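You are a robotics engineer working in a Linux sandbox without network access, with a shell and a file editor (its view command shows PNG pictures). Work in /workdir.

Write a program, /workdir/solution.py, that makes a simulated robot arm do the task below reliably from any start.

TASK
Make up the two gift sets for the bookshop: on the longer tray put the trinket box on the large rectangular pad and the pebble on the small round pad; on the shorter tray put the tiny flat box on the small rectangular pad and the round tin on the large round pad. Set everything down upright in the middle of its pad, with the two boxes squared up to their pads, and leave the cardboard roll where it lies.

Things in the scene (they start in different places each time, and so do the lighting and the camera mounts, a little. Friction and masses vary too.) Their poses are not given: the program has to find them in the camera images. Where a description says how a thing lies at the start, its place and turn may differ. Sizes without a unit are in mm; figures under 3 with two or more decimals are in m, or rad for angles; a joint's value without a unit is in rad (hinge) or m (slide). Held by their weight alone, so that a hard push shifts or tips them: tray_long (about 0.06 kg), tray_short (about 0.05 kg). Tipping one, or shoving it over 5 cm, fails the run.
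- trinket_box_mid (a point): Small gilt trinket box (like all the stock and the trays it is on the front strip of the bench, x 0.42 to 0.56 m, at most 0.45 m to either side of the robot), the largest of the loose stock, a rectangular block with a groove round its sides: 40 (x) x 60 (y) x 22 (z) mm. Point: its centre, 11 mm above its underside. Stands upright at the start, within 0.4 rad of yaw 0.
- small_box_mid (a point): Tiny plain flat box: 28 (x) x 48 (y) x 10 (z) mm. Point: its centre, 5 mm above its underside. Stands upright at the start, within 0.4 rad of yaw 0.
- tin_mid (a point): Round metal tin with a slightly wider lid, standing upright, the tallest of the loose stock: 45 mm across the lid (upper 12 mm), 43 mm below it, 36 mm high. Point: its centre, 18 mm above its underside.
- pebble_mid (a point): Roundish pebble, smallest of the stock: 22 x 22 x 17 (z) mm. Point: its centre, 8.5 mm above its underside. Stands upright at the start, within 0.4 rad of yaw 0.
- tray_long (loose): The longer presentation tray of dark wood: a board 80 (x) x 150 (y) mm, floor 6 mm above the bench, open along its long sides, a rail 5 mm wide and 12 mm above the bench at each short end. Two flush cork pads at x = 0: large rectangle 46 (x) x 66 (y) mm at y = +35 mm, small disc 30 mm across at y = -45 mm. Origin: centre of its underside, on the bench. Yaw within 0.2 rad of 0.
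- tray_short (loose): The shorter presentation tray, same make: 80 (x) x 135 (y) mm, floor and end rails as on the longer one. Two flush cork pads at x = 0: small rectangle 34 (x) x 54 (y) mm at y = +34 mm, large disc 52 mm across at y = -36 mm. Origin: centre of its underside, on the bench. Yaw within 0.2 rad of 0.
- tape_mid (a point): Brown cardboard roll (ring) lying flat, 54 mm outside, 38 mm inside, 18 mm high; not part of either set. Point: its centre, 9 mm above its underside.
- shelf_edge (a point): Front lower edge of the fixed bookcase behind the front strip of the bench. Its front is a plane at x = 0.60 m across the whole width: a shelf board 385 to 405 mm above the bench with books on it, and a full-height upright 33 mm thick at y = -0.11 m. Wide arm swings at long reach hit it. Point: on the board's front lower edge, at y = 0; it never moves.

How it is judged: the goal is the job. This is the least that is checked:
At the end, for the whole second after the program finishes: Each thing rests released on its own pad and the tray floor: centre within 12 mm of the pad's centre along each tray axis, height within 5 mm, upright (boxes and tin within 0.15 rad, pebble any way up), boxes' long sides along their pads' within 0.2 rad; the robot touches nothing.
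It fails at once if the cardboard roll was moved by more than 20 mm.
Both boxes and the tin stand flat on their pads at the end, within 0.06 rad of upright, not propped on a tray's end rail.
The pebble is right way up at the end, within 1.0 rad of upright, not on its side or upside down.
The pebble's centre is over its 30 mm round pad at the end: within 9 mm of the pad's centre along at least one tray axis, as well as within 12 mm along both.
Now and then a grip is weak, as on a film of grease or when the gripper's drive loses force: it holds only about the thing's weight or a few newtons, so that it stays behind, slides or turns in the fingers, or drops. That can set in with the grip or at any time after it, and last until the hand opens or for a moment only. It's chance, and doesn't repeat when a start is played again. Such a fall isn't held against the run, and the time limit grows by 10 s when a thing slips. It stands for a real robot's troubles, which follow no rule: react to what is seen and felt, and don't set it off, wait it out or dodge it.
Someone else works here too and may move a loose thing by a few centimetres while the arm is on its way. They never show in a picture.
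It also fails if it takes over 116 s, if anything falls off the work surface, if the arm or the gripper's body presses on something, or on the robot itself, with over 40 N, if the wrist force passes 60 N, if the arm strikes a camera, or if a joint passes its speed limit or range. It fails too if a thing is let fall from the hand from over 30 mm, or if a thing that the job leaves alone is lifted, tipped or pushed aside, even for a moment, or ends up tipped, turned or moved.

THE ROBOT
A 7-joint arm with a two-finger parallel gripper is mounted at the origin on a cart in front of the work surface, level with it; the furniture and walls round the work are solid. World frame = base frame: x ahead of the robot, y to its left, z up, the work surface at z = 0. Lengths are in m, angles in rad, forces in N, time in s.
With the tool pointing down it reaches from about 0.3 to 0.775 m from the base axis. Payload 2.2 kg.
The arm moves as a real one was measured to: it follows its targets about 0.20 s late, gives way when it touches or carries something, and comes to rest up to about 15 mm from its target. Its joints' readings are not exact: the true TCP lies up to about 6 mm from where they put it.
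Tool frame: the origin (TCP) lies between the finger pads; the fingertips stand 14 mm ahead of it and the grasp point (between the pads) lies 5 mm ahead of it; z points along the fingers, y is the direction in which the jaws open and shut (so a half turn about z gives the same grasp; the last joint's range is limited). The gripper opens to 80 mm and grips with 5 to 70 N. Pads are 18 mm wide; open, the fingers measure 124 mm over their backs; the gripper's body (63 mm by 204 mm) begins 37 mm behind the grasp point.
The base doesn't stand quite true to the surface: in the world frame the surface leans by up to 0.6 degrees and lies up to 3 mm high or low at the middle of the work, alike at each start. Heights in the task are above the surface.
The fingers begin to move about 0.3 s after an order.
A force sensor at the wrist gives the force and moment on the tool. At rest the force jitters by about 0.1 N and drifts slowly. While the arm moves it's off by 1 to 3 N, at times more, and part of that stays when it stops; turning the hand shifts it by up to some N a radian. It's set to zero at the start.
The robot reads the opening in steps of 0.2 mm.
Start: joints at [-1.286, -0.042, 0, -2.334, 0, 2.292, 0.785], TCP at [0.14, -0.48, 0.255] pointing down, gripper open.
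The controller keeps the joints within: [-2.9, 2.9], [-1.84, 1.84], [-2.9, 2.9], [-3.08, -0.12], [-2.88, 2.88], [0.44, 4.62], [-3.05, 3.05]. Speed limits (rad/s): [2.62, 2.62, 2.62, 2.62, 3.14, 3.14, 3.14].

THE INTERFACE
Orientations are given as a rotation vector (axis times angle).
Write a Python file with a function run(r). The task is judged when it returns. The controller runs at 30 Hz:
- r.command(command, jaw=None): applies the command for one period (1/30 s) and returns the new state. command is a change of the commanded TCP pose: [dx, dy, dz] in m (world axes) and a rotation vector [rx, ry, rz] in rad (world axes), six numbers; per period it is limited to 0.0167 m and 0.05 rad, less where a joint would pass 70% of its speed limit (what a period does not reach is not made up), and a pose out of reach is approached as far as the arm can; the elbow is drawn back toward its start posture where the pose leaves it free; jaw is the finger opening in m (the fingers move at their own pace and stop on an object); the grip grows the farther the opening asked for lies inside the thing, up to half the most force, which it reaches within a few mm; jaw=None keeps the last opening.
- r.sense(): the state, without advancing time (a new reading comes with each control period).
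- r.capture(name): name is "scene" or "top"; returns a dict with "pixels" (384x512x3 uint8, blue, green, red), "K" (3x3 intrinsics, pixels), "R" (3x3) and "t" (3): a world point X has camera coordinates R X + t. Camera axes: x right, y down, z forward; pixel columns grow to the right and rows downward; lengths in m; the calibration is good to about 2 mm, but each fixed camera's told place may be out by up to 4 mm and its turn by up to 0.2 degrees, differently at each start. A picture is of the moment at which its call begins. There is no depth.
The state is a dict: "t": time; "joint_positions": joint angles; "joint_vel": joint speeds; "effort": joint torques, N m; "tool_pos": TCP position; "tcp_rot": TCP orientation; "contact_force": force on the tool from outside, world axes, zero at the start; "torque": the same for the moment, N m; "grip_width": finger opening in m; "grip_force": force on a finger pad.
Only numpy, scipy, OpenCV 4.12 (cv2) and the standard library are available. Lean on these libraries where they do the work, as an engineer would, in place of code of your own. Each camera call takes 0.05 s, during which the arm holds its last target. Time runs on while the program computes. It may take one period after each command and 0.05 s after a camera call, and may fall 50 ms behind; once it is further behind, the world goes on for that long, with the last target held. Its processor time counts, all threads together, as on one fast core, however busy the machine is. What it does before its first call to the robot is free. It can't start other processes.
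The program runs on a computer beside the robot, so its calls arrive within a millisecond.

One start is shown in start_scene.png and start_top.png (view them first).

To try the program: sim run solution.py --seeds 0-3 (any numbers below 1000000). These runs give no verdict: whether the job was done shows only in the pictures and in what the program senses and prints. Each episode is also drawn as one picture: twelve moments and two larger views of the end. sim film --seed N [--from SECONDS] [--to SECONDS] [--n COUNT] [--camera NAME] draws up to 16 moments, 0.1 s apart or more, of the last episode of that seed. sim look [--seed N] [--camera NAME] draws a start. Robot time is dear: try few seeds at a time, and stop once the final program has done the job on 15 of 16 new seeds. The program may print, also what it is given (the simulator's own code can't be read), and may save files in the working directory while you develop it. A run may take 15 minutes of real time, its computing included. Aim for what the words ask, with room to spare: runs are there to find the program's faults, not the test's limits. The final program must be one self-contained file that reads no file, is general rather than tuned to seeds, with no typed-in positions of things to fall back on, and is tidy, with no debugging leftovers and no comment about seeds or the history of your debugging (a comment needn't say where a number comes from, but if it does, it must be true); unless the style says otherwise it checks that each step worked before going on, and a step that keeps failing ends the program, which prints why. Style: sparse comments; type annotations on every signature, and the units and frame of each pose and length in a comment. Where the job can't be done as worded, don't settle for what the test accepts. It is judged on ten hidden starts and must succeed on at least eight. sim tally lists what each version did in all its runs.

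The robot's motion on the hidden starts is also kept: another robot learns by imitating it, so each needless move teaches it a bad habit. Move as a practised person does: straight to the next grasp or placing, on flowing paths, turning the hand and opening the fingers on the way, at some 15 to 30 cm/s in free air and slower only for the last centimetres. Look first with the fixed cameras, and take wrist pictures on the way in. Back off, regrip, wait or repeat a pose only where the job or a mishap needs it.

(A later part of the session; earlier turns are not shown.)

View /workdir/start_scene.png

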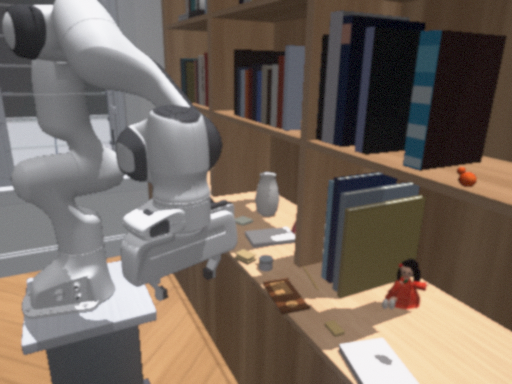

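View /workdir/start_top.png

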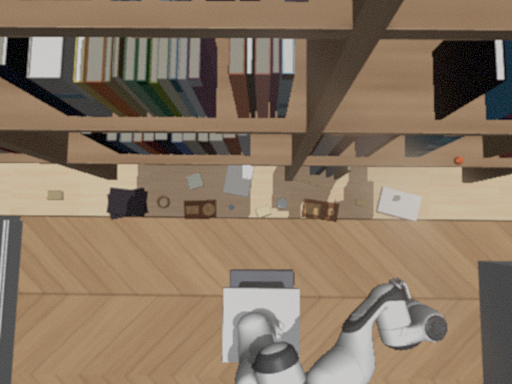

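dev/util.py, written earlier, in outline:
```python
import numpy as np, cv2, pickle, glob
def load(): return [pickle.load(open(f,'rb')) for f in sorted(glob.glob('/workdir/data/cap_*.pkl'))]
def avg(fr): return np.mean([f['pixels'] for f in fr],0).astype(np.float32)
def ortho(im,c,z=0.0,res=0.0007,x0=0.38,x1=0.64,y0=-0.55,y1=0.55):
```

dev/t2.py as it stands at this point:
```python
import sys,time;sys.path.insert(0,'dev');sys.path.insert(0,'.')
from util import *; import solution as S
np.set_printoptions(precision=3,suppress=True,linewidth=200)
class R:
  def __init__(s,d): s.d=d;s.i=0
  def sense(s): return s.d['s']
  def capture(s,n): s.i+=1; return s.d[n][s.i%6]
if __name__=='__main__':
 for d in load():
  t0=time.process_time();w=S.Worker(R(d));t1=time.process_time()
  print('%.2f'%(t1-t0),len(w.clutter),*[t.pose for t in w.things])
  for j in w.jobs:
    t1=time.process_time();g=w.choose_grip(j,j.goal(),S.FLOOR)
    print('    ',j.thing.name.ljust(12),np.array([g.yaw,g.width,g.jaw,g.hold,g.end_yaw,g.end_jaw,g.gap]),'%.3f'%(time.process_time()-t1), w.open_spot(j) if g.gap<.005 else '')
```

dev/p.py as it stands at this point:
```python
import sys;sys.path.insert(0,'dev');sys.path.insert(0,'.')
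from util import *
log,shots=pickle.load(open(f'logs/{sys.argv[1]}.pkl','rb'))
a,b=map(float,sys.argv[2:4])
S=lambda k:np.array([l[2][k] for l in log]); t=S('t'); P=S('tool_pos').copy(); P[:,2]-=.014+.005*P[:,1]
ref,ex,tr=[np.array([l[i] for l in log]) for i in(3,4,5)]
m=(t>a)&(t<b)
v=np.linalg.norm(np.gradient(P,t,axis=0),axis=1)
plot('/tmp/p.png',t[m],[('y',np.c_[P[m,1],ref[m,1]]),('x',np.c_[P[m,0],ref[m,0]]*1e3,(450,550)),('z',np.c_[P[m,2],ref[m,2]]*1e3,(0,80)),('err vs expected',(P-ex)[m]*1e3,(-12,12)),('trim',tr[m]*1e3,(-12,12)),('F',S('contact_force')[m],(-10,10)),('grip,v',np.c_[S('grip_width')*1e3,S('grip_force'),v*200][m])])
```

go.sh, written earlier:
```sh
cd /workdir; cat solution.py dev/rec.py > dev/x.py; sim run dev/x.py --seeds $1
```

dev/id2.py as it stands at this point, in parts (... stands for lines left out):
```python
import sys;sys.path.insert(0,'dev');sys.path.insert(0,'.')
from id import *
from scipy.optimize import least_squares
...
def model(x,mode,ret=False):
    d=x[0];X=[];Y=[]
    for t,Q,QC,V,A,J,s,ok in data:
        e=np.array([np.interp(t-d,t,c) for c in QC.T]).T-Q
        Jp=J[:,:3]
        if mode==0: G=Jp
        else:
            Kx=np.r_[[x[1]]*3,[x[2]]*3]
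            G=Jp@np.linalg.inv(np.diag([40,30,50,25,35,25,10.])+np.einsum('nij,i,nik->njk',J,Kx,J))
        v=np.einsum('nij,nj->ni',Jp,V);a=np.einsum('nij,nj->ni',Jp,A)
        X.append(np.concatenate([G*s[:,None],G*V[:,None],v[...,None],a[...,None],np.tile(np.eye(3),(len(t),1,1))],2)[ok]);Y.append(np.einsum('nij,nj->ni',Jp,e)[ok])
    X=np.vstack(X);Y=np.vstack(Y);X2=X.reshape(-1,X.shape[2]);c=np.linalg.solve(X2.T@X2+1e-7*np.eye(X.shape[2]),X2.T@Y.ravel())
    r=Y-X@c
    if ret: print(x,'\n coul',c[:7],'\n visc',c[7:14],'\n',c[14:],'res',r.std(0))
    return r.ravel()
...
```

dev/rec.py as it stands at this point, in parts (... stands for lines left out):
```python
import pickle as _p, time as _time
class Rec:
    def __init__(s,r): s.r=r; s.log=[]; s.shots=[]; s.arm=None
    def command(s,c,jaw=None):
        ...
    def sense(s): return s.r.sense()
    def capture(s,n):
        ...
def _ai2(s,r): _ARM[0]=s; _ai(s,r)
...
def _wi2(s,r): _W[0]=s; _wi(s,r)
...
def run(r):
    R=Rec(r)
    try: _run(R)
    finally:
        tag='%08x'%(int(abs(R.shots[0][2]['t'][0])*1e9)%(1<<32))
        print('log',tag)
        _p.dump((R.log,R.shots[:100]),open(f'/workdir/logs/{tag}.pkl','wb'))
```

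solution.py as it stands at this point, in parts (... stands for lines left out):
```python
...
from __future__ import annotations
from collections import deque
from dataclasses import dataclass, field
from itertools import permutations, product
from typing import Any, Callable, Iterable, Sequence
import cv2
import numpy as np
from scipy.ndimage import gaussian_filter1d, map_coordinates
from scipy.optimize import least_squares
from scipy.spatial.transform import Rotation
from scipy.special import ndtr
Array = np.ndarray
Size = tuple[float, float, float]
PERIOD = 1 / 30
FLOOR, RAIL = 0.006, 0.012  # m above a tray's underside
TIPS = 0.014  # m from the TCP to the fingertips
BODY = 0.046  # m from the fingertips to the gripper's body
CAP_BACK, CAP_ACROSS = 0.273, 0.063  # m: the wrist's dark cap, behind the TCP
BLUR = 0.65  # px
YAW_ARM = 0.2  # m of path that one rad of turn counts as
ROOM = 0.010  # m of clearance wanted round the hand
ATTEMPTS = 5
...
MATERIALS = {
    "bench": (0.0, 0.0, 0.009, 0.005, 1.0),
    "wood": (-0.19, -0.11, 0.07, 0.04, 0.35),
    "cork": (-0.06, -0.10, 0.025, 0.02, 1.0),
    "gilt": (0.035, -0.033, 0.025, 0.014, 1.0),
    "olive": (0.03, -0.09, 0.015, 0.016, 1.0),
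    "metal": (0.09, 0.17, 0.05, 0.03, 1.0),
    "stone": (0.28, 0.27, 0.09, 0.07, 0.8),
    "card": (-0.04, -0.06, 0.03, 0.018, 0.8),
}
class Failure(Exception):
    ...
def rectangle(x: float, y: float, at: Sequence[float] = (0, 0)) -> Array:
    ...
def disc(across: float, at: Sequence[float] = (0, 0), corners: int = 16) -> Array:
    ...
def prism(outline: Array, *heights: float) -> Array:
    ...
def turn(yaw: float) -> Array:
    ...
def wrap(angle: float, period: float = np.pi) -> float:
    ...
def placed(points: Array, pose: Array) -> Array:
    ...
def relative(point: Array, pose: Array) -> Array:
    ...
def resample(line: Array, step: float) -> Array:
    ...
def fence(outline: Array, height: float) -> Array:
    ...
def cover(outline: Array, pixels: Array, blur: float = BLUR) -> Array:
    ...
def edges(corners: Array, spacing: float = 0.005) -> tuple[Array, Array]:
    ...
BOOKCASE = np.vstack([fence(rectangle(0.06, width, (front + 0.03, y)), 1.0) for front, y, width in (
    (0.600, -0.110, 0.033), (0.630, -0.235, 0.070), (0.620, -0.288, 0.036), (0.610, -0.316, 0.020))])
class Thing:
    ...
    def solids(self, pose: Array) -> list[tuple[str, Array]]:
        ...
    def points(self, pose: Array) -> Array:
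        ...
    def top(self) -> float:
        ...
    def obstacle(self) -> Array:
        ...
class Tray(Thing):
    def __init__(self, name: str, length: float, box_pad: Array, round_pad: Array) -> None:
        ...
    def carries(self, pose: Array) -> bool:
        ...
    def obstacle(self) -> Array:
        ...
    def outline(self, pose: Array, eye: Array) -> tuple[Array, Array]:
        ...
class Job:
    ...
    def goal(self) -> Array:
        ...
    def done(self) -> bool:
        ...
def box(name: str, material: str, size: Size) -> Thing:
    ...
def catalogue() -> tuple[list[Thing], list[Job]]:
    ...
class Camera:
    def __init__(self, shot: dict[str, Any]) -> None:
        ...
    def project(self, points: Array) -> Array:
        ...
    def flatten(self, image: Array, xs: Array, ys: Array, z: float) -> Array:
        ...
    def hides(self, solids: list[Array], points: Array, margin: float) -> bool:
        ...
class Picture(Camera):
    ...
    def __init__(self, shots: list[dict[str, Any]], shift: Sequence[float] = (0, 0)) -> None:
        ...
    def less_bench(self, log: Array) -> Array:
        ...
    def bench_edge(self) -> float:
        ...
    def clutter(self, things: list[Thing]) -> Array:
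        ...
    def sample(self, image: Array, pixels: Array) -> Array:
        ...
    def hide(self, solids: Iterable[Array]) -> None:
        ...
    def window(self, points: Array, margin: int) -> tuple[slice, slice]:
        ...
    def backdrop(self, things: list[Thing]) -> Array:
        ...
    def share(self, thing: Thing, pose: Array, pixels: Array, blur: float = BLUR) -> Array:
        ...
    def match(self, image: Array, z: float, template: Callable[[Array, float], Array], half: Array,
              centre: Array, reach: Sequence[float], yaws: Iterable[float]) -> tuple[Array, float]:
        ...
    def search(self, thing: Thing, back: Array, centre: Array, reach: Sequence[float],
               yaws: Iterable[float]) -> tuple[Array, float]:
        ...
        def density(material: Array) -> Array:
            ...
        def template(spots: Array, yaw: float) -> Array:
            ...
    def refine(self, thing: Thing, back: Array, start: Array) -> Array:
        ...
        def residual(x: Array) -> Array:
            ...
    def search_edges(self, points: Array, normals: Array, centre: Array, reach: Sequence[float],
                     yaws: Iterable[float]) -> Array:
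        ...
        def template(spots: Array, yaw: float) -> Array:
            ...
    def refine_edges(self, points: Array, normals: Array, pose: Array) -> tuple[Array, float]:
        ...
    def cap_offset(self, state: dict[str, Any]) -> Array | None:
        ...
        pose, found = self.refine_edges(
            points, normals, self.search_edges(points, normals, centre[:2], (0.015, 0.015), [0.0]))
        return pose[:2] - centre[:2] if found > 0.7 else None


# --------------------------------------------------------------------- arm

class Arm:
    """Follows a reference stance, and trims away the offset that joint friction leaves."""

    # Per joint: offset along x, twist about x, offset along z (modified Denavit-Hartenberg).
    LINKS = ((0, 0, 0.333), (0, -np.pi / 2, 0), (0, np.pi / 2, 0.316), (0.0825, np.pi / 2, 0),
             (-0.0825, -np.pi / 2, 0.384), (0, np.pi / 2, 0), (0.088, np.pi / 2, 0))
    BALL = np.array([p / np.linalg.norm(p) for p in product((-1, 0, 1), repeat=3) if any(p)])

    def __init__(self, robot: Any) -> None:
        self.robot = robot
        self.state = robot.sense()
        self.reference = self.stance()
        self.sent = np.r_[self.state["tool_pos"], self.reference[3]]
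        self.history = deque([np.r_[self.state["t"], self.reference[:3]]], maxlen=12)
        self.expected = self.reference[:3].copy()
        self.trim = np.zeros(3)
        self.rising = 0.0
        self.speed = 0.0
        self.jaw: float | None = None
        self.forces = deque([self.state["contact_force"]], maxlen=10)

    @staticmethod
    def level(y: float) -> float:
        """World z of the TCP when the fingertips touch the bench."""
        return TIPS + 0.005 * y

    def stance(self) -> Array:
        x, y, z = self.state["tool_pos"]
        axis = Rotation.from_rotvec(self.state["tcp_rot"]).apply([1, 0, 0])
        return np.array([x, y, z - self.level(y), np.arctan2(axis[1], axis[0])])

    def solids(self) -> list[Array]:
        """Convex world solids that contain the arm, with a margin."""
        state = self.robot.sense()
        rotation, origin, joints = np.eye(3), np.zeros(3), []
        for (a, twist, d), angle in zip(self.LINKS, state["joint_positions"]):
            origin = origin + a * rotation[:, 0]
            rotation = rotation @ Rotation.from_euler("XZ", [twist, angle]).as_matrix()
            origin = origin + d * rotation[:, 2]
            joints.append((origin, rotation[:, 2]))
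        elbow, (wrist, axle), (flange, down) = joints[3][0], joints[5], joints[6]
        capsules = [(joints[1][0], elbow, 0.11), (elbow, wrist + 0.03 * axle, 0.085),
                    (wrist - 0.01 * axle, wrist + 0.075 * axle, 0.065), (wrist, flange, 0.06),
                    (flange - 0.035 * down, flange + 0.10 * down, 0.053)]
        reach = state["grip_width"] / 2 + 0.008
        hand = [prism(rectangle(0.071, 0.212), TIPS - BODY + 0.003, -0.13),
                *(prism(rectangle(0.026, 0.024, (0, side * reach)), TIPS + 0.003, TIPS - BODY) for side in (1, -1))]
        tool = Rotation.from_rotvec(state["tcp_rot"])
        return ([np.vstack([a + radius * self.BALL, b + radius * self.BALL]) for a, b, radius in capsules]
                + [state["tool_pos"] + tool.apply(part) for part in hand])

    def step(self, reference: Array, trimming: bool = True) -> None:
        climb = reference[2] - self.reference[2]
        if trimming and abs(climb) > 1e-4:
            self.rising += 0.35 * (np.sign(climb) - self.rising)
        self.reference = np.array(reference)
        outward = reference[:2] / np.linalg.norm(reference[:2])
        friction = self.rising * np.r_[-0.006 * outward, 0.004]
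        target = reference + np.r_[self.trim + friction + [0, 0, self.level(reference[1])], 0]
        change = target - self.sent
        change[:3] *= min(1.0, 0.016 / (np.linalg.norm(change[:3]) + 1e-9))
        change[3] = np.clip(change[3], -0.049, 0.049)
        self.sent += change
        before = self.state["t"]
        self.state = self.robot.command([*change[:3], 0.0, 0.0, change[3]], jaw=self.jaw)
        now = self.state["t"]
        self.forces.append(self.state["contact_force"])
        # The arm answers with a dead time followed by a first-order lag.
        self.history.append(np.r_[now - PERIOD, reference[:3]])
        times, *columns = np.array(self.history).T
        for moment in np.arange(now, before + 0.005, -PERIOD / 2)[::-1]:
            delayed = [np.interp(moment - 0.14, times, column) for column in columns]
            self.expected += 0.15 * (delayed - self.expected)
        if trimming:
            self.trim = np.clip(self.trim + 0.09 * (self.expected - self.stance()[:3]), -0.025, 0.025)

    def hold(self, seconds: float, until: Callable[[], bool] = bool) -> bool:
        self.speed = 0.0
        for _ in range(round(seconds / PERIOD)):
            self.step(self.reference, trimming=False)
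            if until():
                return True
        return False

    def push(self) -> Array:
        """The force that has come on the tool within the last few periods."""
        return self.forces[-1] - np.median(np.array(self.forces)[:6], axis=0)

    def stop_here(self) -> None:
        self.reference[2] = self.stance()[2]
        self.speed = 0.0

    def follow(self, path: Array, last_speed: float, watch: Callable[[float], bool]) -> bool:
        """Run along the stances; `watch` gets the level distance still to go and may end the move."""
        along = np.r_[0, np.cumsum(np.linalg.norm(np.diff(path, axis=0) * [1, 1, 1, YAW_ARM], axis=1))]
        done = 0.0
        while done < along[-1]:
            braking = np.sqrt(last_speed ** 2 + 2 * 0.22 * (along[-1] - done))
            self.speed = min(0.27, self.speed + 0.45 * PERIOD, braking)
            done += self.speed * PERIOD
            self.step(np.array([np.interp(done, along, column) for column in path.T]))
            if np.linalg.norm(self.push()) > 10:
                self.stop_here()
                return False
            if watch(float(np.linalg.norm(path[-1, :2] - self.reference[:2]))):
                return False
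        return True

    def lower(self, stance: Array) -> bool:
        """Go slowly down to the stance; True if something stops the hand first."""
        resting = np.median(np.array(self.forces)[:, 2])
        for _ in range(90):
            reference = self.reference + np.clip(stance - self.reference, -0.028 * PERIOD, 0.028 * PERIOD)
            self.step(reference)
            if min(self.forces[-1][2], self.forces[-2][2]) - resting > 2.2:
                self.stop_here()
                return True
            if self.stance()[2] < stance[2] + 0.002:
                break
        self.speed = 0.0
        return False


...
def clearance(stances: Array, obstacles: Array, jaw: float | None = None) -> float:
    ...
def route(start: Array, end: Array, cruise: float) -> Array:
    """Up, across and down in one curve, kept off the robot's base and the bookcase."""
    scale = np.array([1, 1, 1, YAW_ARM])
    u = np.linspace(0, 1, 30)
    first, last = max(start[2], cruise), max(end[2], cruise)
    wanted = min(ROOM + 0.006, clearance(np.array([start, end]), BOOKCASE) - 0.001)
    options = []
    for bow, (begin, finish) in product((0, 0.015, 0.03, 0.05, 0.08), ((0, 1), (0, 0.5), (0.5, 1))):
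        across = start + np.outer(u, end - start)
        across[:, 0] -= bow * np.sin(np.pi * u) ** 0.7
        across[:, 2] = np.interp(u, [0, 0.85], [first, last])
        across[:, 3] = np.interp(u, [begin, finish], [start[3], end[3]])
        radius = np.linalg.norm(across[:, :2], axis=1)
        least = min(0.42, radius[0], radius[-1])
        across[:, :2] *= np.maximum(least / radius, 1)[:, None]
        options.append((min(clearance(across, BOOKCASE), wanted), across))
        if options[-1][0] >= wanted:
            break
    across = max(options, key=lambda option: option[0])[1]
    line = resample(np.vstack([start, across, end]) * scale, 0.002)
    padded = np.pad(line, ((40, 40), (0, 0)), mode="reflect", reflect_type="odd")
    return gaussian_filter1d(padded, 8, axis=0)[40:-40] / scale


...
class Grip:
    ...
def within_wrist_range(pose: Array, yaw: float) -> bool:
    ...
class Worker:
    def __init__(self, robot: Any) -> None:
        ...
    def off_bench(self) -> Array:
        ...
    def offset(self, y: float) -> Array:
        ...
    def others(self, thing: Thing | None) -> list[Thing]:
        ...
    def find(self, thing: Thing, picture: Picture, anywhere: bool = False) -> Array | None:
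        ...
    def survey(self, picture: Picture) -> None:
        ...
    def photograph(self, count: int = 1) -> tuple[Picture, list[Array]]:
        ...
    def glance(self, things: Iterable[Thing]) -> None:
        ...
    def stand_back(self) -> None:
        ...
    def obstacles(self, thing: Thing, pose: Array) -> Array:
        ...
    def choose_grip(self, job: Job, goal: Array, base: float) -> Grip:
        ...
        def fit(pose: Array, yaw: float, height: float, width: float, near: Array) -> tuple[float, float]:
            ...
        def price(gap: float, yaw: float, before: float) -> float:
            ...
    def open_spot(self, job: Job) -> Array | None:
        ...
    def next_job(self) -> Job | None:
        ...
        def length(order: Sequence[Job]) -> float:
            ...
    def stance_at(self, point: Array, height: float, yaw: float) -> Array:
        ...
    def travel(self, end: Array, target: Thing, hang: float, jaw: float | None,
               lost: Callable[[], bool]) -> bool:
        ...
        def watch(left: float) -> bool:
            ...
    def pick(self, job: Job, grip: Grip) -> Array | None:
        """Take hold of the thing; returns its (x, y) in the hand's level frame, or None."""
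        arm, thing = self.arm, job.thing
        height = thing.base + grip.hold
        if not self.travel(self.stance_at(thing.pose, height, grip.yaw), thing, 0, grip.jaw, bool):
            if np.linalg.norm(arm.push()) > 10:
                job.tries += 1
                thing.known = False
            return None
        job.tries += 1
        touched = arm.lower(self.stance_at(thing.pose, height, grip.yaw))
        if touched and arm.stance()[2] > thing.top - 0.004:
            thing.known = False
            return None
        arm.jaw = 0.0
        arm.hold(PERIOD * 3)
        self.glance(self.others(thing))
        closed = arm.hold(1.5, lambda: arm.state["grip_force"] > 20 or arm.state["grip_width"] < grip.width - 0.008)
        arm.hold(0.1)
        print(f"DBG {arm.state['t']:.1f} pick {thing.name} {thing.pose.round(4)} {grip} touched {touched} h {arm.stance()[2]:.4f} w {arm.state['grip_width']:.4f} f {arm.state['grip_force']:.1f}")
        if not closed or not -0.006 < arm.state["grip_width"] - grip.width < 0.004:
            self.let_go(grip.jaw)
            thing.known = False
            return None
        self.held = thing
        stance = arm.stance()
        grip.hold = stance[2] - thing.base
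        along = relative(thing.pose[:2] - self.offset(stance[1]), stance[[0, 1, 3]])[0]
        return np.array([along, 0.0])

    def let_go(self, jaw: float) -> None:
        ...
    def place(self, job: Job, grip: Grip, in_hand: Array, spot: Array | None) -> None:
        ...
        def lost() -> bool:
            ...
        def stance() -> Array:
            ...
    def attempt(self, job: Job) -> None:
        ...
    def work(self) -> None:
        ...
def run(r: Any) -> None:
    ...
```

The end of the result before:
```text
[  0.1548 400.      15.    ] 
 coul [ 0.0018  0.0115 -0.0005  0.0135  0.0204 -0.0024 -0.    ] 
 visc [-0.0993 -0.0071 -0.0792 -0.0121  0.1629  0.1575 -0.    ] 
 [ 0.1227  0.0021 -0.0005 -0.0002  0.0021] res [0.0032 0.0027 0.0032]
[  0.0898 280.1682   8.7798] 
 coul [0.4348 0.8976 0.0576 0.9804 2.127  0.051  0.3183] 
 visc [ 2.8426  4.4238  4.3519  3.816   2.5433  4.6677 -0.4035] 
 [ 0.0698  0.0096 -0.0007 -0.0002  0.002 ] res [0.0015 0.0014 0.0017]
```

```bash
cd /workdir; cat >> dev/id2.py <<'E'
print('---')
W=np.array([1,1,1,.15,.15,.15])
cat=lambda i:np.concatenate([d[i][d[7]] for d in data])
Q,V,A,J,s=[cat(i) for i in(1,3,4,5,6)]
def m2(x,ret=False):
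    e=np.concatenate([(np.array([np.interp(t-x[0],t,c) for c in QC.T]).T-Q)[ok] for t,Q,QC,*_,ok in data])
    G=J@np.linalg.inv(np.diag([40,30,50,25,35,25,10.])+np.einsum('nij,i,nik->njk',J,np.r_[[x[1]]*3,[x[2]]*3],J))
    v=np.einsum('nij,nj->ni',J,V);a=np.einsum('nij,nj->ni',J,A)
    r=np.einsum('nij,nj->ni',J,e)-np.einsum('nij,nj->ni',G,s*x[3:10]+V*x[10:17])-x[17]*v-x[18]*a*[1,1,1,0,0,0]-np.r_[x[19:22],0,0,0]
    if ret: print(x[:3],x[3:10],x[10:17],x[17:],r.std(0),sep='\n')
    return np.r_[(r*W).ravel(),1e-3*(x[3:10]-.7),2e-4*(x[10:17]-3)]
f=least_squares(m2,np.r_[.09,300,10,[.7]*7,[3]*7,.07,.01,0,0,0],x_scale='jac',loss='soft_l1',f_scale=.002);m2(f.x,True)
E
python3 dev/id2.py | sed -n '/---/,$p'
```

```text
---
[  0.0912 185.0592   5.6821]
[0.3747 0.7665 0.0115 0.8729 0.6305 0.3084 0.2239]
[1.4763 4.0035 4.8052 3.259  5.7922 1.9029 0.5672]
[ 0.0665  0.0093 -0.0007 -0.      0.002 ]
[0.0016 0.0016 0.0017 0.0063 0.0074 0.0076]
```

```bash
cd /workdir; python3 - <<'E'
s=open('solution.py').read()
a=s.index('class Arm:');b=s.index('    def hold(self')
s=s[:a]+'''class Arm:
    """Follows a reference stance, and makes up for the offset that joint friction leaves."""

    # Per joint: offset along x (m), twist about x, offset along z (m); modified Denavit-Hartenberg.
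    LINKS = ((0, 0, 0.333), (0, -np.pi / 2, 0), (0, np.pi / 2, 0.316), (0.0825, np.pi / 2, 0),
             (-0.0825, -np.pi / 2, 0.384), (0, np.pi / 2, 0), (0.088, np.pi / 2, 0))
    # A spring-and-friction model of the arm's servo, matched to logged moves.
    JOINT_SPRING = np.diag([40, 30, 50, 25, 35, 25, 10])  # N m/rad
    TOOL_SPRING = np.diag([185, 185, 185, 5.7, 5.7, 5.7])  # N/m, N m/rad
    DRY = np.array([0.37, 0.77, 0.0, 0.87, 0.63, 0.31, 0.22])  # N m
    VISCOUS = np.array([1.5, 4.0, 4.8, 3.3, 5.8, 1.9, 0.6])  # N m s/rad
    DELAY, LAG, VISCOUS_LAG, INERTIA = 0.09, 0.157, 0.09, 0.0093  # s, s, s, s^2
    BALL = np.array([p / np.linalg.norm(p) for p in product((-1, 0, 1), repeat=3) if any(p)])

    def __init__(self, robot: Any) -> None:
        self.robot = robot
        self.state = robot.sense()
        self.reference = self.stance()
        self.sent_position = np.array(self.state["tool_pos"])
        self.sent_rotation = Rotation.from_rotvec(self.state["tcp_rot"])
        self.model, self.velocity = self.reference.copy(), np.zeros(4)
        self.history = deque([np.r_[self.state["t"], self.model]], maxlen=8)
        self.expected = self.reference[:3].copy()
        self.trim = np.array([0, 0, 0.002])  # m, world axes
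        self.speed = 0.0  # m/s along the path
        self.jaw: float | None = None
        self.forces = deque([self.state["contact_force"]], maxlen=10)

    @staticmethod
    def level(y: float) -> float:
        """World z of the TCP when the fingertips touch the bench."""
        return TIPS + 0.005 * y

    def stance(self) -> Array:
        x, y, z = self.state["tool_pos"]
        axis = Rotation.from_rotvec(self.state["tcp_rot"]).apply([1, 0, 0])
        return np.array([x, y, z - self.level(y), np.arctan2(axis[1], axis[0])])

    def joints(self, angles: Array) -> tuple[Array, Array]:
        """World origins and axes of the seven joints."""
        turns = Rotation.from_euler("XZ", np.c_[[twist for _, twist, _ in self.LINKS], angles]).as_matrix()
        rotation, origin, origins, axes = np.eye(3), np.zeros(3), [], []
        for (a, _, d), matrix in zip(self.LINKS, turns):
            origin, rotation = origin + a * rotation[:, 0], rotation @ matrix
            origin = origin + d * rotation[:, 2]
            origins.append(origin)
            axes.append(rotation[:, 2])
        return np.array(origins), np.array(axes)

    def solids(self) -> list[Array]:
        """Convex world solids that contain the arm, with a margin."""
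        state = self.robot.sense()
        (_, shoulder, _, elbow, _, wrist, flange), (*_, axle, down) = self.joints(state["joint_positions"])
        capsules = [(shoulder, elbow, 0.11), (elbow, wrist - 0.05 * axle, 0.085),
                    (wrist, wrist - 0.08 * axle, 0.066), (wrist, flange, 0.064),
                    (flange - 0.035 * down, flange + 0.10 * down, 0.055)]
        reach = state["grip_width"] / 2 + 0.008
        hand = [prism(rectangle(0.071, 0.212), TIPS - BODY + 0.003, -0.13),
                *(prism(rectangle(0.026, 0.024, (0, side * reach)), TIPS + 0.003, TIPS - BODY) for side in (1, -1))]
        tool = Rotation.from_rotvec(state["tcp_rot"])
        return ([np.vstack([a + radius * self.BALL, b + radius * self.BALL]) for a, b, radius in capsules]
                + [state["tool_pos"] + tool.apply(part) for part in hand])

    def friction_lead(self) -> Array:
        """The world offset (m, rad) by which the target must lead to overcome joint friction."""
        origins, axes = self.joints(self.state["joint_positions"])
        jacobian = np.vstack([np.cross(axes, self.state["tool_pos"] - origins).T, axes.T])
        twist = np.r_[self.velocity[:3], 0, 0, self.velocity[3]]
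        rates = np.insert(np.linalg.solve(np.delete(jacobian, 2, 1), twist), 2, 0)
        torque = self.DRY * np.tanh(rates / 0.012) + self.VISCOUS * rates
        spring = self.JOINT_SPRING + jacobian.T @ self.TOOL_SPRING @ jacobian
        return jacobian @ np.linalg.solve(spring, torque) - self.VISCOUS_LAG * twist

    def advance_model(self, until: float) -> None:
        count = max(round((until - self.history[-1][0]) * 120), 0)
        for _ in range(count):
            self.velocity += (self.reference - self.model - self.LAG * self.velocity) / self.INERTIA / 120
            self.model += self.velocity / 120
        if count:
            self.history.append(np.r_[until, self.model])

    def step(self, reference: Array) -> None:
        now = self.robot.sense()["t"]
        self.advance_model(now)
        self.reference = np.array(reference)
        self.advance_model(now + PERIOD)
        lead = self.friction_lead()
        shift = reference[:3] + [0, 0, self.level(reference[1])] + self.trim + lead[:3] - self.sent_position
        target = Rotation.from_rotvec(lead[3:]) * Rotation.from_euler("xz", [np.pi, reference[3]])
        twist = (target * self.sent_rotation.inv()).as_rotvec()
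        shift *= min(1.0, 0.0165 / (np.linalg.norm(shift) + 1e-9))
        twist *= min(1.0, 0.0495 / (np.linalg.norm(twist) + 1e-9))
        self.sent_position += shift
        self.sent_rotation = Rotation.from_rotvec(twist) * self.sent_rotation
        self.state = self.robot.command(np.r_[shift, twist], jaw=self.jaw)
        self.forces.append(self.state["contact_force"])
        times, *columns = np.array(self.history).T
        self.expected = np.array([np.interp(self.state["t"] - self.DELAY, times, c) for c in columns[:3]])
        if self.speed:
            gain = 0.08 if self.speed < 0.13 else 0.01
            self.trim = np.clip(self.trim + gain * (self.expected - self.stance()[:3]), -0.015, 0.015)

'''+s[b:]
s=s.replace("self.step(self.reference, trimming=False)","self.step(self.reference)")
s=s.replace("""        self.reference[2] = self.stance()[2]
        self.speed = 0.0""","""        self.reference[2] = self.model[2] = self.stance()[2]
        self.velocity[2] = self.speed = 0.0""")
s=s.replace("""        for _ in range(90):
            reference = self.reference + np.clip(stance - self.reference, -0.028 * PERIOD, 0.028 * PERIOD)
            self.step(reference)
""","""        self.speed = 0.028
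        for _ in range(60):
            self.step(self.reference + np.clip(stance - self.reference, -0.028 * PERIOD, 0.028 * PERIOD))
""")
s=s.replace("ROOM + 0.006, clear","ROOM + 0.003, clear").replace("(0, 0.015, 0.03, 0.05, 0.08)","(0, 0.008, 0.016, 0.025, 0.035, 0.05, 0.08)")
s=s.replace("{grip} touched","yaw {grip.yaw:.2f} gap {grip.gap:.3f} err {((arm.stance() - self.stance_at(thing.pose, height, grip.yaw))*1000).round(1)} touched")
open('solution.py','w').write(s)
E
mkdir -p old; mv logs/* old/; bash dev/go.sh 2-3
```

```text
seed 2: ran (37.01 s, 0.26 s of it while the program computed)
  peaks (forces smoothed over 0.04 s; joint_speed as a share of its limit): {'wrist_N': 11.09, 'joint_speed': 0.4}; upsets: ['trinket_box was moved 19 mm at 2.5 s']
  printed:
    DBG 5.3 pick trinket box [ 0.5561 -0.4207  0.049 ] yaw 1.62 gap 0.025 err [ 0.5 -1.7 -1.3 -7. ] touched False h 0.0047 w 0.0398 f 34.8
    DBG 10.0 place trinket box touched True dh 0.0044 err [ 3.9  0.6  4.4 -3.2] off [ 3.5 -1. ] inhand 1.7
    DBG   expect trinket box [3.7 0.3]
    DBG 13.1 pick pebble [0.513  0.3852 0.    ] yaw 1.31 gap 0.011 err [0.4 0.  0.  5.8] touched False h 0.0030 w 0.0194 f 35.0
    DBG 15.6 place pebble touched True dh -0.0014 err [ 0.9  0.7 -1.4  5.1] off [ 3.1 -1.2] inhand -0.1
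    DBG   expect pebble [0.8 1.9]
    DBG 18.6 pick tin [0.4896 0.1147 0.    ] yaw 1.57 gap 0.011 err [-0.2  0.5 -1.1 -2.1] touched False h 0.0139 w 0.0439 f 35.0
    the tin slipped out of the fingers
    DBG stand back 19.1833 ['tin']
    DBG 23.4 pick tin [0.4858 0.1144 0.    ] yaw 1.57 gap 0.015 err [-1.2  0.2  0.3 -2.8] touched False h 0.0153 w 0.0439 f 35.0
    DBG 26.8 place tin touched True dh -0.0001 err [ 1.2  0.7 -0.1  0.7] off [ 0.8 -2.1] inhand -0.2
    DBG   expect tin [1.  1.9]
    DBG 30.4 pick flat box [ 0.4999 -0.0515  0.4552] yaw 2.02 gap 0.014 err [ 0.   0.3 -0.7  1.5] touched False h 0.0018 w 0.0276 f 35.0
    DBG 33.1 place flat box touched True dh 0.0001 err [ 1.3  0.1  0.1 12.5] off [ 0.8 -2.1] inhand -0.2
    DBG   expect flat box [ 1.3 -0.6]
    DBG stand back 33.6 []
    DBG final trinket box [-0.4 -6.4] 0.005
    DBG final pebble [-2.8  2.8] 0.173
    DBG final flat box [-1.6 -0. ] 0.009
    DBG final tin [-1.4  4.9] 0.193
    both gift sets are made up
    log 01452fd3
seed 3: ran (32.04 s, 0.21 s of it while the program computed)
  peaks (forces smoothed over 0.04 s; joint_speed as a share of its limit): {'wrist_N': 4.98, 'joint_speed': 0.31}; upsets: ['trinket_box was moved 25 mm at 12.5 s']
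  printed:
    DBG 5.1 pick pebble [ 0.4756 -0.3814  0.    ] yaw 1.57 gap 0.014 err [-2.8 -5.7 -1.2 -5.3] touched False h 0.0018 w 0.0194 f 35.0
    DBG 7.0 place pebble touched True dh -0.0002 err [-0.2 -1.9 -0.2 12.4] off [-2.2 -6.3] inhand 5.7
    DBG   expect pebble [-0.3 -0.9]
    DBG 10.7 pick tin [ 0.5018 -0.1206  0.    ] yaw 1.05 gap 0.013 err [ 0.1 -0.6 -1.1 16.8] touched False h 0.0139 w 0.0437 f 35.0
    DBG 13.9 place tin touched True dh 0.0003 err [3.  0.3 0.3 2. ] off [-0.9 -5.8] inhand 0.5
    DBG   expect tin [3.  1.8]
    DBG 17.4 pick flat box [ 0.4886  0.0068 -0.2968] yaw 1.30 gap 0.019 err [-0.1 -1.  -0.9  5.4] touched False h 0.0016 w 0.0276 f 35.0
    DBG 20.3 place flat box touched True dh 0.0007 err [ 2.   0.2  0.7 -5.5] off [-0.1 -5.7] inhand 1.0
    DBG   expect flat box [ 2.  -0.5]
    DBG 23.8 pick trinket box [0.4785 0.4428 0.0323] yaw 1.60 gap 0.025 err [ 0.4 -1.5 -0.1 -5.6] touched False h 0.0059 w 0.0398 f 35.0
    DBG 28.3 place trinket box touched True dh -0.0016 err [ 1.  -0.1 -1.6 -4.9] off [-2.3 -6.1] inhand 1.5
    DBG   expect trinket box [ 1.  -1.2]
    DBG stand back 28.75 []
    DBG final trinket box [-0.7  1.4] -0.012
    DBG final pebble [-3.  -1.8] -0.043
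    DBG final flat box [-1.5 -2. ] 0.002
    DBG final tin [0.7 0.1] 0.142
    both gift sets are made up
    log 00d11d21
seed 2 drawn, picture: /workdir/pics/film_21_2.png
seed 3 drawn, picture: /workdir/pics/film_21_3.png
2 run
```

```bash
cd /workdir; cat > dev/fin.py <<'E'
import sys;sys.path.insert(0,'dev');sys.path.insert(0,'.')
from util import *
import solution as S
from t2 import R
rows=[]
for tag in sys.argv[1:]:
  log,shots=pickle.load(open(f'logs/{tag}.pkl','rb'))
  tops=[s for s in shots if s[0]=='top'][-3:]
  im=avg([s[2] for s in tops]);c=tops[0][2]
  w=S.Worker(R({'s':shots[0][1],'top':[s[2] for s in shots[:3]]*2}))
  for t,(n,p,b,k) in zip(w.things,tops[0][3]): t.pose,t.base,t.known=p,b,k
  pic=S.Picture([s[2] for s in tops]);pic.hide([w.off_bench()]);w.survey(pic);cam=S.Camera(c)
  row=[]
  for tr in w.trays:
    u=cam.project(np.r_[tr.pose[:2],0]).round()
    a=cv2.resize(cv2.getRectSubPix(im,(47,29),tuple(u)),None,fx=10,fy=10,interpolation=cv2.INTER_CUBIC);a=(a*230/np.percentile(a,98)).clip(0,255).astype(np.uint8);b=a.copy()
    for t in w.things:
      for m,p in t.solids(t.pose): cv2.polylines(b,[cv2.convexHull((((cam.project(p)-u+[23.5,14.5])*10-.5)*16).astype(np.int32))],True,(0,255,0) if t in w.trays else (0,0,255),1,cv2.LINE_AA,4)
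    cv2.putText(a,tag,(2,14),0,.5,(255,0,0));row+=[a,b]
  rows.append(np.hstack(row))
cv2.imwrite('/tmp/fin.png',np.vstack(rows))
E
cp old/*.pkl logs/; python3 dev/fin.py 01452fd3 00d11d21 00620d79 00e3f7eb; rm logs/00620d79.pkl logs/00e3f7eb.pkl; python3 dev/p.py 01452fd3 0 21
```

View /tmp/fin.png

View /tmp/p.png

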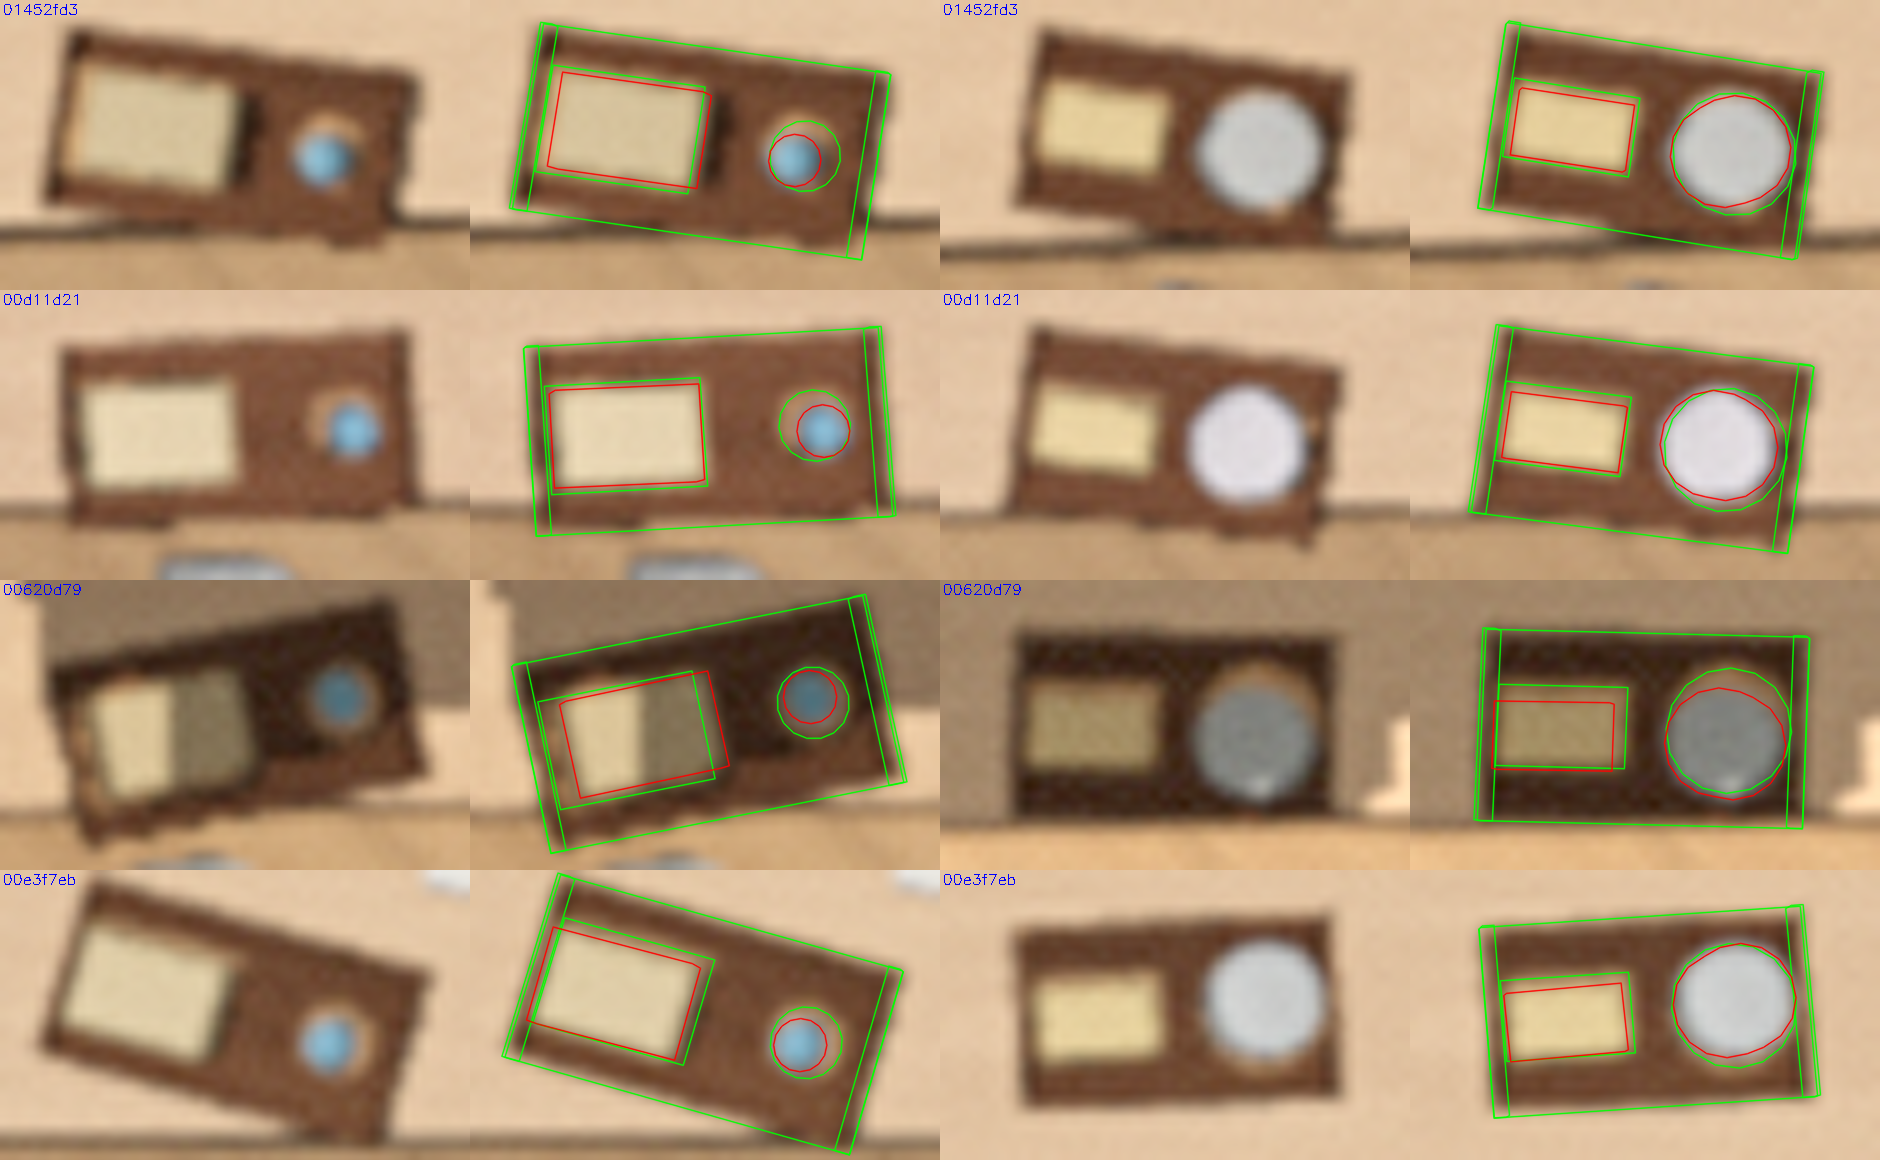

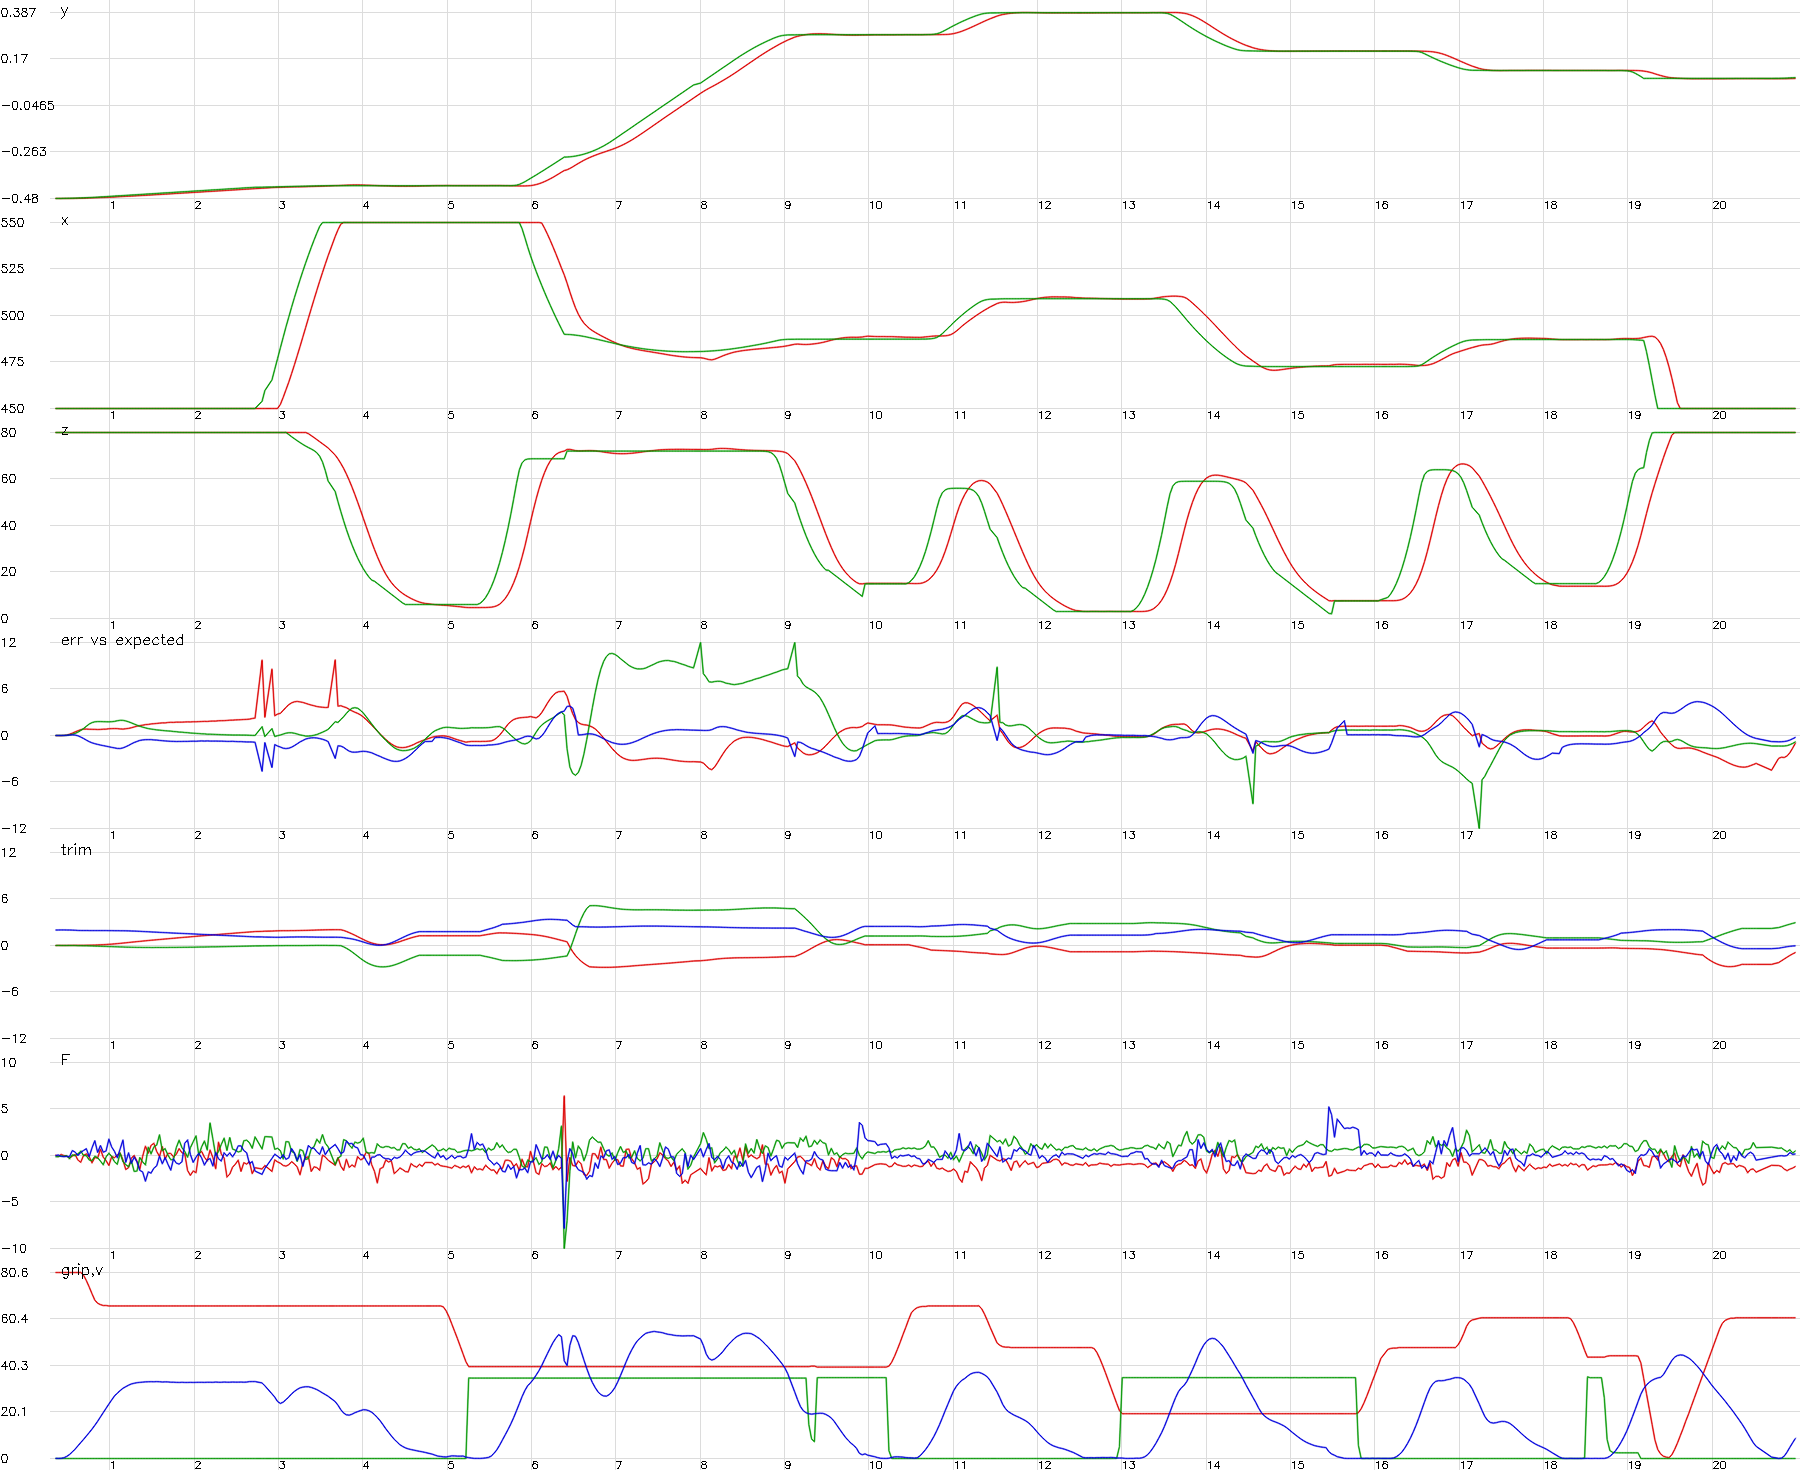

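```bash
cd /workdir; cat > dev/sc.py <<'E'
import sys;sys.path.insert(0,'dev');sys.path.insert(0,'.')
from util import *
import solution as S
from t2 import R
np.set_printoptions(precision=1,suppress=True,linewidth=200)
for f in glob.glob('logs/*.pkl')+glob.glob('old/*.pkl'):
  log,shots=pickle.load(open(f,'rb'));print(f)
  if '01452' in f: print([ (l[2]['tool_pos']*1000) for l in log if abs(l[2]['t']-2.5)<.02])
  if '00d11' in f: print([ (l[2]['tool_pos']*1000) for l in log if abs(l[2]['t']-12.5)<.02])
  w=S.Worker(R({'s':shots[0][1],'top':[s[2] for s in shots[:3]]*2}))
  for n,st,c,th,held in shots:
    if n!='scene': continue
    for t,(n,p,b,k) in zip(w.things,th): t.pose,t.base,t.known=p,b,k
    w.held=next((t for t in w.things if t.name==held),None)
    w.robot.d['s']=st
    t=min(w.trays if held else w.things[2:],key=lambda t:np.linalg.norm(t.pose[:2]-st['tool_pos'][:2]))
    pic=S.Picture([c]);so=w.arm.solids();pic.hide(so)
    p=w.find(t,pic)
    if p is None: print('  %.1f'%st['t'],t.name,'none');continue
    px=pic.project(np.r_[p[:2],.01])-pic.project(np.r_[t.pose[:2],.01])
    print('  %.1f'%st['t'],t.name.ljust(13),'y %.2f z %.3f'%(t.pose[1],st['tool_pos'][2]),px,(p-t.pose)*[1e3,1e3,10],pic.hides(so,t.points(t.pose),.5))
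for d in load():
  w=S.Worker(R(d));pic=S.Picture(d['scene'][:1]);so=w.arm.solids();pic.hide(so);o=[]
  for t in w.things:
    if t.pose[1]>0.02: continue
    p=w.find(t,pic)
    o.append(t.name[:4]+(' none' if p is None else str(pic.project(np.r_[p[:2],.01])-pic.project(np.r_[t.pose[:2],.01]))))
  pic=S.Picture(d['top']);b=pic.backdrop(w.things)
  print(*o,'| wood',np.median(pic.tint[b[...,4]<.36],0)*100,'cork',np.median(pic.tint[(np.abs(b[...,:2]-[-.06,-.1]).max(2)<.002)],0)*100)
E
python3 dev/sc.py
```

```text
logs/00d11d21.pkl
[array([424.8, 142.5,  80.8])]
  3.3 pebble        y -0.38 z 0.083 [-1.1  1.6] [-5.9 -4.3  0. ] False
  6.0 longer tray   y -0.26 z 0.066 [-0.5  0.3] [-1.8 -0.7 -0.2] True
  9.1 tin           y -0.12 z 0.077 [-0.8  1.2] [-5.6 -5.7  0. ] False
  12.8 shorter tray  y 0.24 z 0.079 [-0.7  0.1] [-2.7  0.3  0.4] True
  15.8 flat box      y 0.01 z 0.085 [-0.6 -0.1] [-1.6  1.1 -0.1] False
  19.1 shorter tray  y 0.24 z 0.086 [-0.1  0.3] [-1.6 -2.6  0.4] False
  22.1 trinket box   y 0.44 z 0.086 [-0.6 -0.3] [-1.3  4.  -2.1] False
  27.1 longer tray   y -0.26 z 0.084 [-1.4  0.7] [-5.2 -1.5 -0.1] False
logs/01452fd3.pkl
[array([ 378.5, -439.8,  135.3]), array([ 383.4, -439. ,  132.8])]
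  3.6 trinket box   y -0.42 z 0.085 [-2.   1.5] [-8.2 -2.7 -1.5] False
  9.0 longer tray   y 0.25 z 0.086 [-1.5 -0.4] [-3.8  6.1  0.2] False
  11.4 pebble        y 0.39 z 0.074 [-1.6 -0.4] [-4.6  7.3  0. ] False
  14.5 longer tray   y 0.25 z 0.074 [-1.9 -0.5] [-4.4  8.2  0. ] False
  17.1 tin           y 0.11 z 0.080 [-2.1  0.2] [-7.4  2.   0. ] False
  21.8 tin           y 0.11 z 0.088 [-2.1 -0.1] [-6.4  4.   0. ] False
  25.6 shorter tray  y -0.25 z 0.076 [-1.7  0.7] [-6.2 -1.1  0.1] True
  28.8 flat box      y -0.05 z 0.085 [-1.8  0.2] [-5.8  1.1 -1. ] False
  32.0 shorter tray  y -0.25 z 0.084 [-2.   0.8] [-7.  -0.9  0.2] False
old/00e3f7eb.pkl
  4.0 flat box      y -0.04 z 0.083 [-0.7 -0.3] [-0.9  3.1 -1.9] False
  7.1 shorter tray  y -0.23 z 0.075 [-0.2  0.6] [-2.  -2.4 -0.1] False
  10.4 pebble        y -0.12 z 0.062 [ 0.6 -0.8] [4.  3.4 0. ] False
  14.0 longer tray   y 0.25 z 0.069 [-0.5 -1. ] [ 2. 10. -0.] True
  16.5 trinket box   y 0.10 z 0.066 [-3.8 -5.8] [ 7.9 52.5 -0.2] False
  19.4 longer tray   y 0.25 z 0.072 [-0.4 -1. ] [ 2.4 10.4  0.1] False
  20.9 trinket box   y 0.28 z 0.039 [-0.2  1.9] [ -7.9 -17.3   1.4] True
  22.9 longer tray   y 0.25 z 0.039 [-0.4 -0.9] [ 2.2  9.6 -0. ] True
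  26.3 tin           y 0.42 z 0.085 [-0.8 -1.6] [ 4.4 20.9  0. ] False
  30.9 shorter tray  y -0.23 z 0.077 [-0.2  0.2] [-1.1 -0.7 -0. ] True
  35.2 pebble        y 0.21 z 0.087 [-0.6 -1.3] [ 3.1 12.9  0. ] False
  38.2 longer tray   y 0.25 z 0.067 [-0.2 -1. ] [ 3.2  9.4 -0.1] True
old/00620d79.pkl
  3.4 tin           y -0.43 z 0.082 [3.5 2.2] [  2.3 -10.3   0. ] False
  8.4 shorter tray  y 0.27 z 0.080 [1.3 0. ] [ 4.2 -2.4  0.4] True
  10.8 flat box      y 0.44 z 0.087 [ 1.1 -0.1] [ 4.4 -0.9 -0. ] False
  14.2 shorter tray  y 0.27 z 0.080 [ 1.8 -0.2] [ 6.6 -1.7  0.1] False
  16.6 tin           y 0.23 z 0.088 [ 1.4 -0.1] [ 4.9 -1.5  0. ] False
  18.8 shorter tray  y 0.27 z 0.052 [2. 0.] [ 6.5 -3.9 -0.2] True
  21.5 pebble        y 0.07 z 0.084 [1.5 0.2] [ 4.  -3.9  0. ] False
  25.4 longer tray   y -0.25 z 0.062 [2.8 1.5] [ 3.  -9.8 -0.2] True
  31.6 trinket box   y -0.08 z 0.082 [2.2 1.1] [ 2.7 -9.2 -1.1] True
  34.6 longer tray   y -0.25 z 0.077 [3.  1.7] [  3.1 -10.7  -0.1] False
  38.6 flat box      y 0.31 z 0.082 [-4.5  0.4] [-17.    3.7  -8.8] False
  41.2 shorter tray  y 0.27 z 0.048 [ 1.7 -0.3] [ 6.6 -0.4 -0.3] True
  45.6 trinket box   y -0.21 z 0.086 [3.  2.3] [  1.5 -14.3  -0. ] False
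  48.3 longer tray   y -0.25 z 0.038 [2.6 1.6] [ 2.1 -9.9 -0.1] True
long[2.9 1.8] tin[3.4 2.1] card[2.  0.9] trin[2.1 1.3] | wood [-17.5  -7.3] cork [ -5.8 -10.4]
shor[-0.2  0.5] pebb[-0.4  0.1] flat[-0.5 -0.6] card[-0.4  0.1] | wood [-21.2 -12.5] cork [-4.4 -8.9]
long[-1.1  0.9] tin[-0.9  0.4] pebb[-1.2  1.4] flat[-0.8 -0. ] | wood [-22.6 -11.2] cork [-7.1 -8.4]
shor[-1.7  1.2] flat[-1.9  0.1] card[-1.7 -0.3] trin[-2.1  1.4] | wood [-23.3 -12.4] cork [ -6.  -10.7]
long[0.8 1.3] pebb[0.5 0.7] card[0.3 0.3] trin[1.4 1.2] | wood [-31.  -13.3] cork [ -7.  -10.1]
shor[1.2 1. ] tin[0.1 0.2] flat[-0.6 -0.2] card[1.3 0.6] | wood [-24.6 -12.2] cork [ -8.  -10.5]
shor[-0.7 -0.1] pebb[-1.   0.4] card[-0.5 -0.4] trin[-0.7 -0.5] | wood [-12.2  -7.4] cork [ -3.  -11.8]
long[-1.1  1.9] pebb[-0.7  1. ] flat[-1.2  2. ] trin[-0.6  0.8] | wood [-24.8 -13.7] cork [-4.6 -9.1]
shor[1.2 0.1] tin[ 1.1 -0.2] card[1.5 0. ] trin[-0.  -6.2] | wood [-34.8 -11.9] cork [-8.4 -9.4]
long[-2.3  0.4] tin[-2.6  0.6] flat[-2.1 -0.3] card[-3.7 -1.1] | wood [-24.4 -10.1] cork [ -5.2 -11.1]
shor[1.  0.1] tin[ 12.3 -12.2] flat[ 0.7 -0.8] card[1.  0.2] | wood [-16.1  -6.2] cork [ -2.6 -11.3]
shor[1.  1.3] flat[0.2 1.4] card[0.8 1.9] trin[0.5 0.7] | wood [-20.3 -12.5] cork [ -5.2 -11. ]
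long[1.1 2.5] tin[1.3 2.4] trin[0.9 1.2] | wood [-21.4 -14.1] cork [-7.1 -7.7]
long[-1.1  1.1] tin[-1.2  1.1] flat[-0.9 -0.2] card[-0.8  0. ] | wood [-18.4  -8.9] cork [-4.2 -9.7]
long[0.4 0.7] tin[0.3 1.4] pebb[0.1 0.1] card[ 0.4 -0.2] | wood [-20.9 -14.3] cork [ -4.5 -11.2]
shor[1.9 1.6] tin[1.6 2.3] pebb[1.7 1.1] card[ 1.6 -0. ] | wood [-22.4  -8.5] cork [-10.3  -7.9]
```

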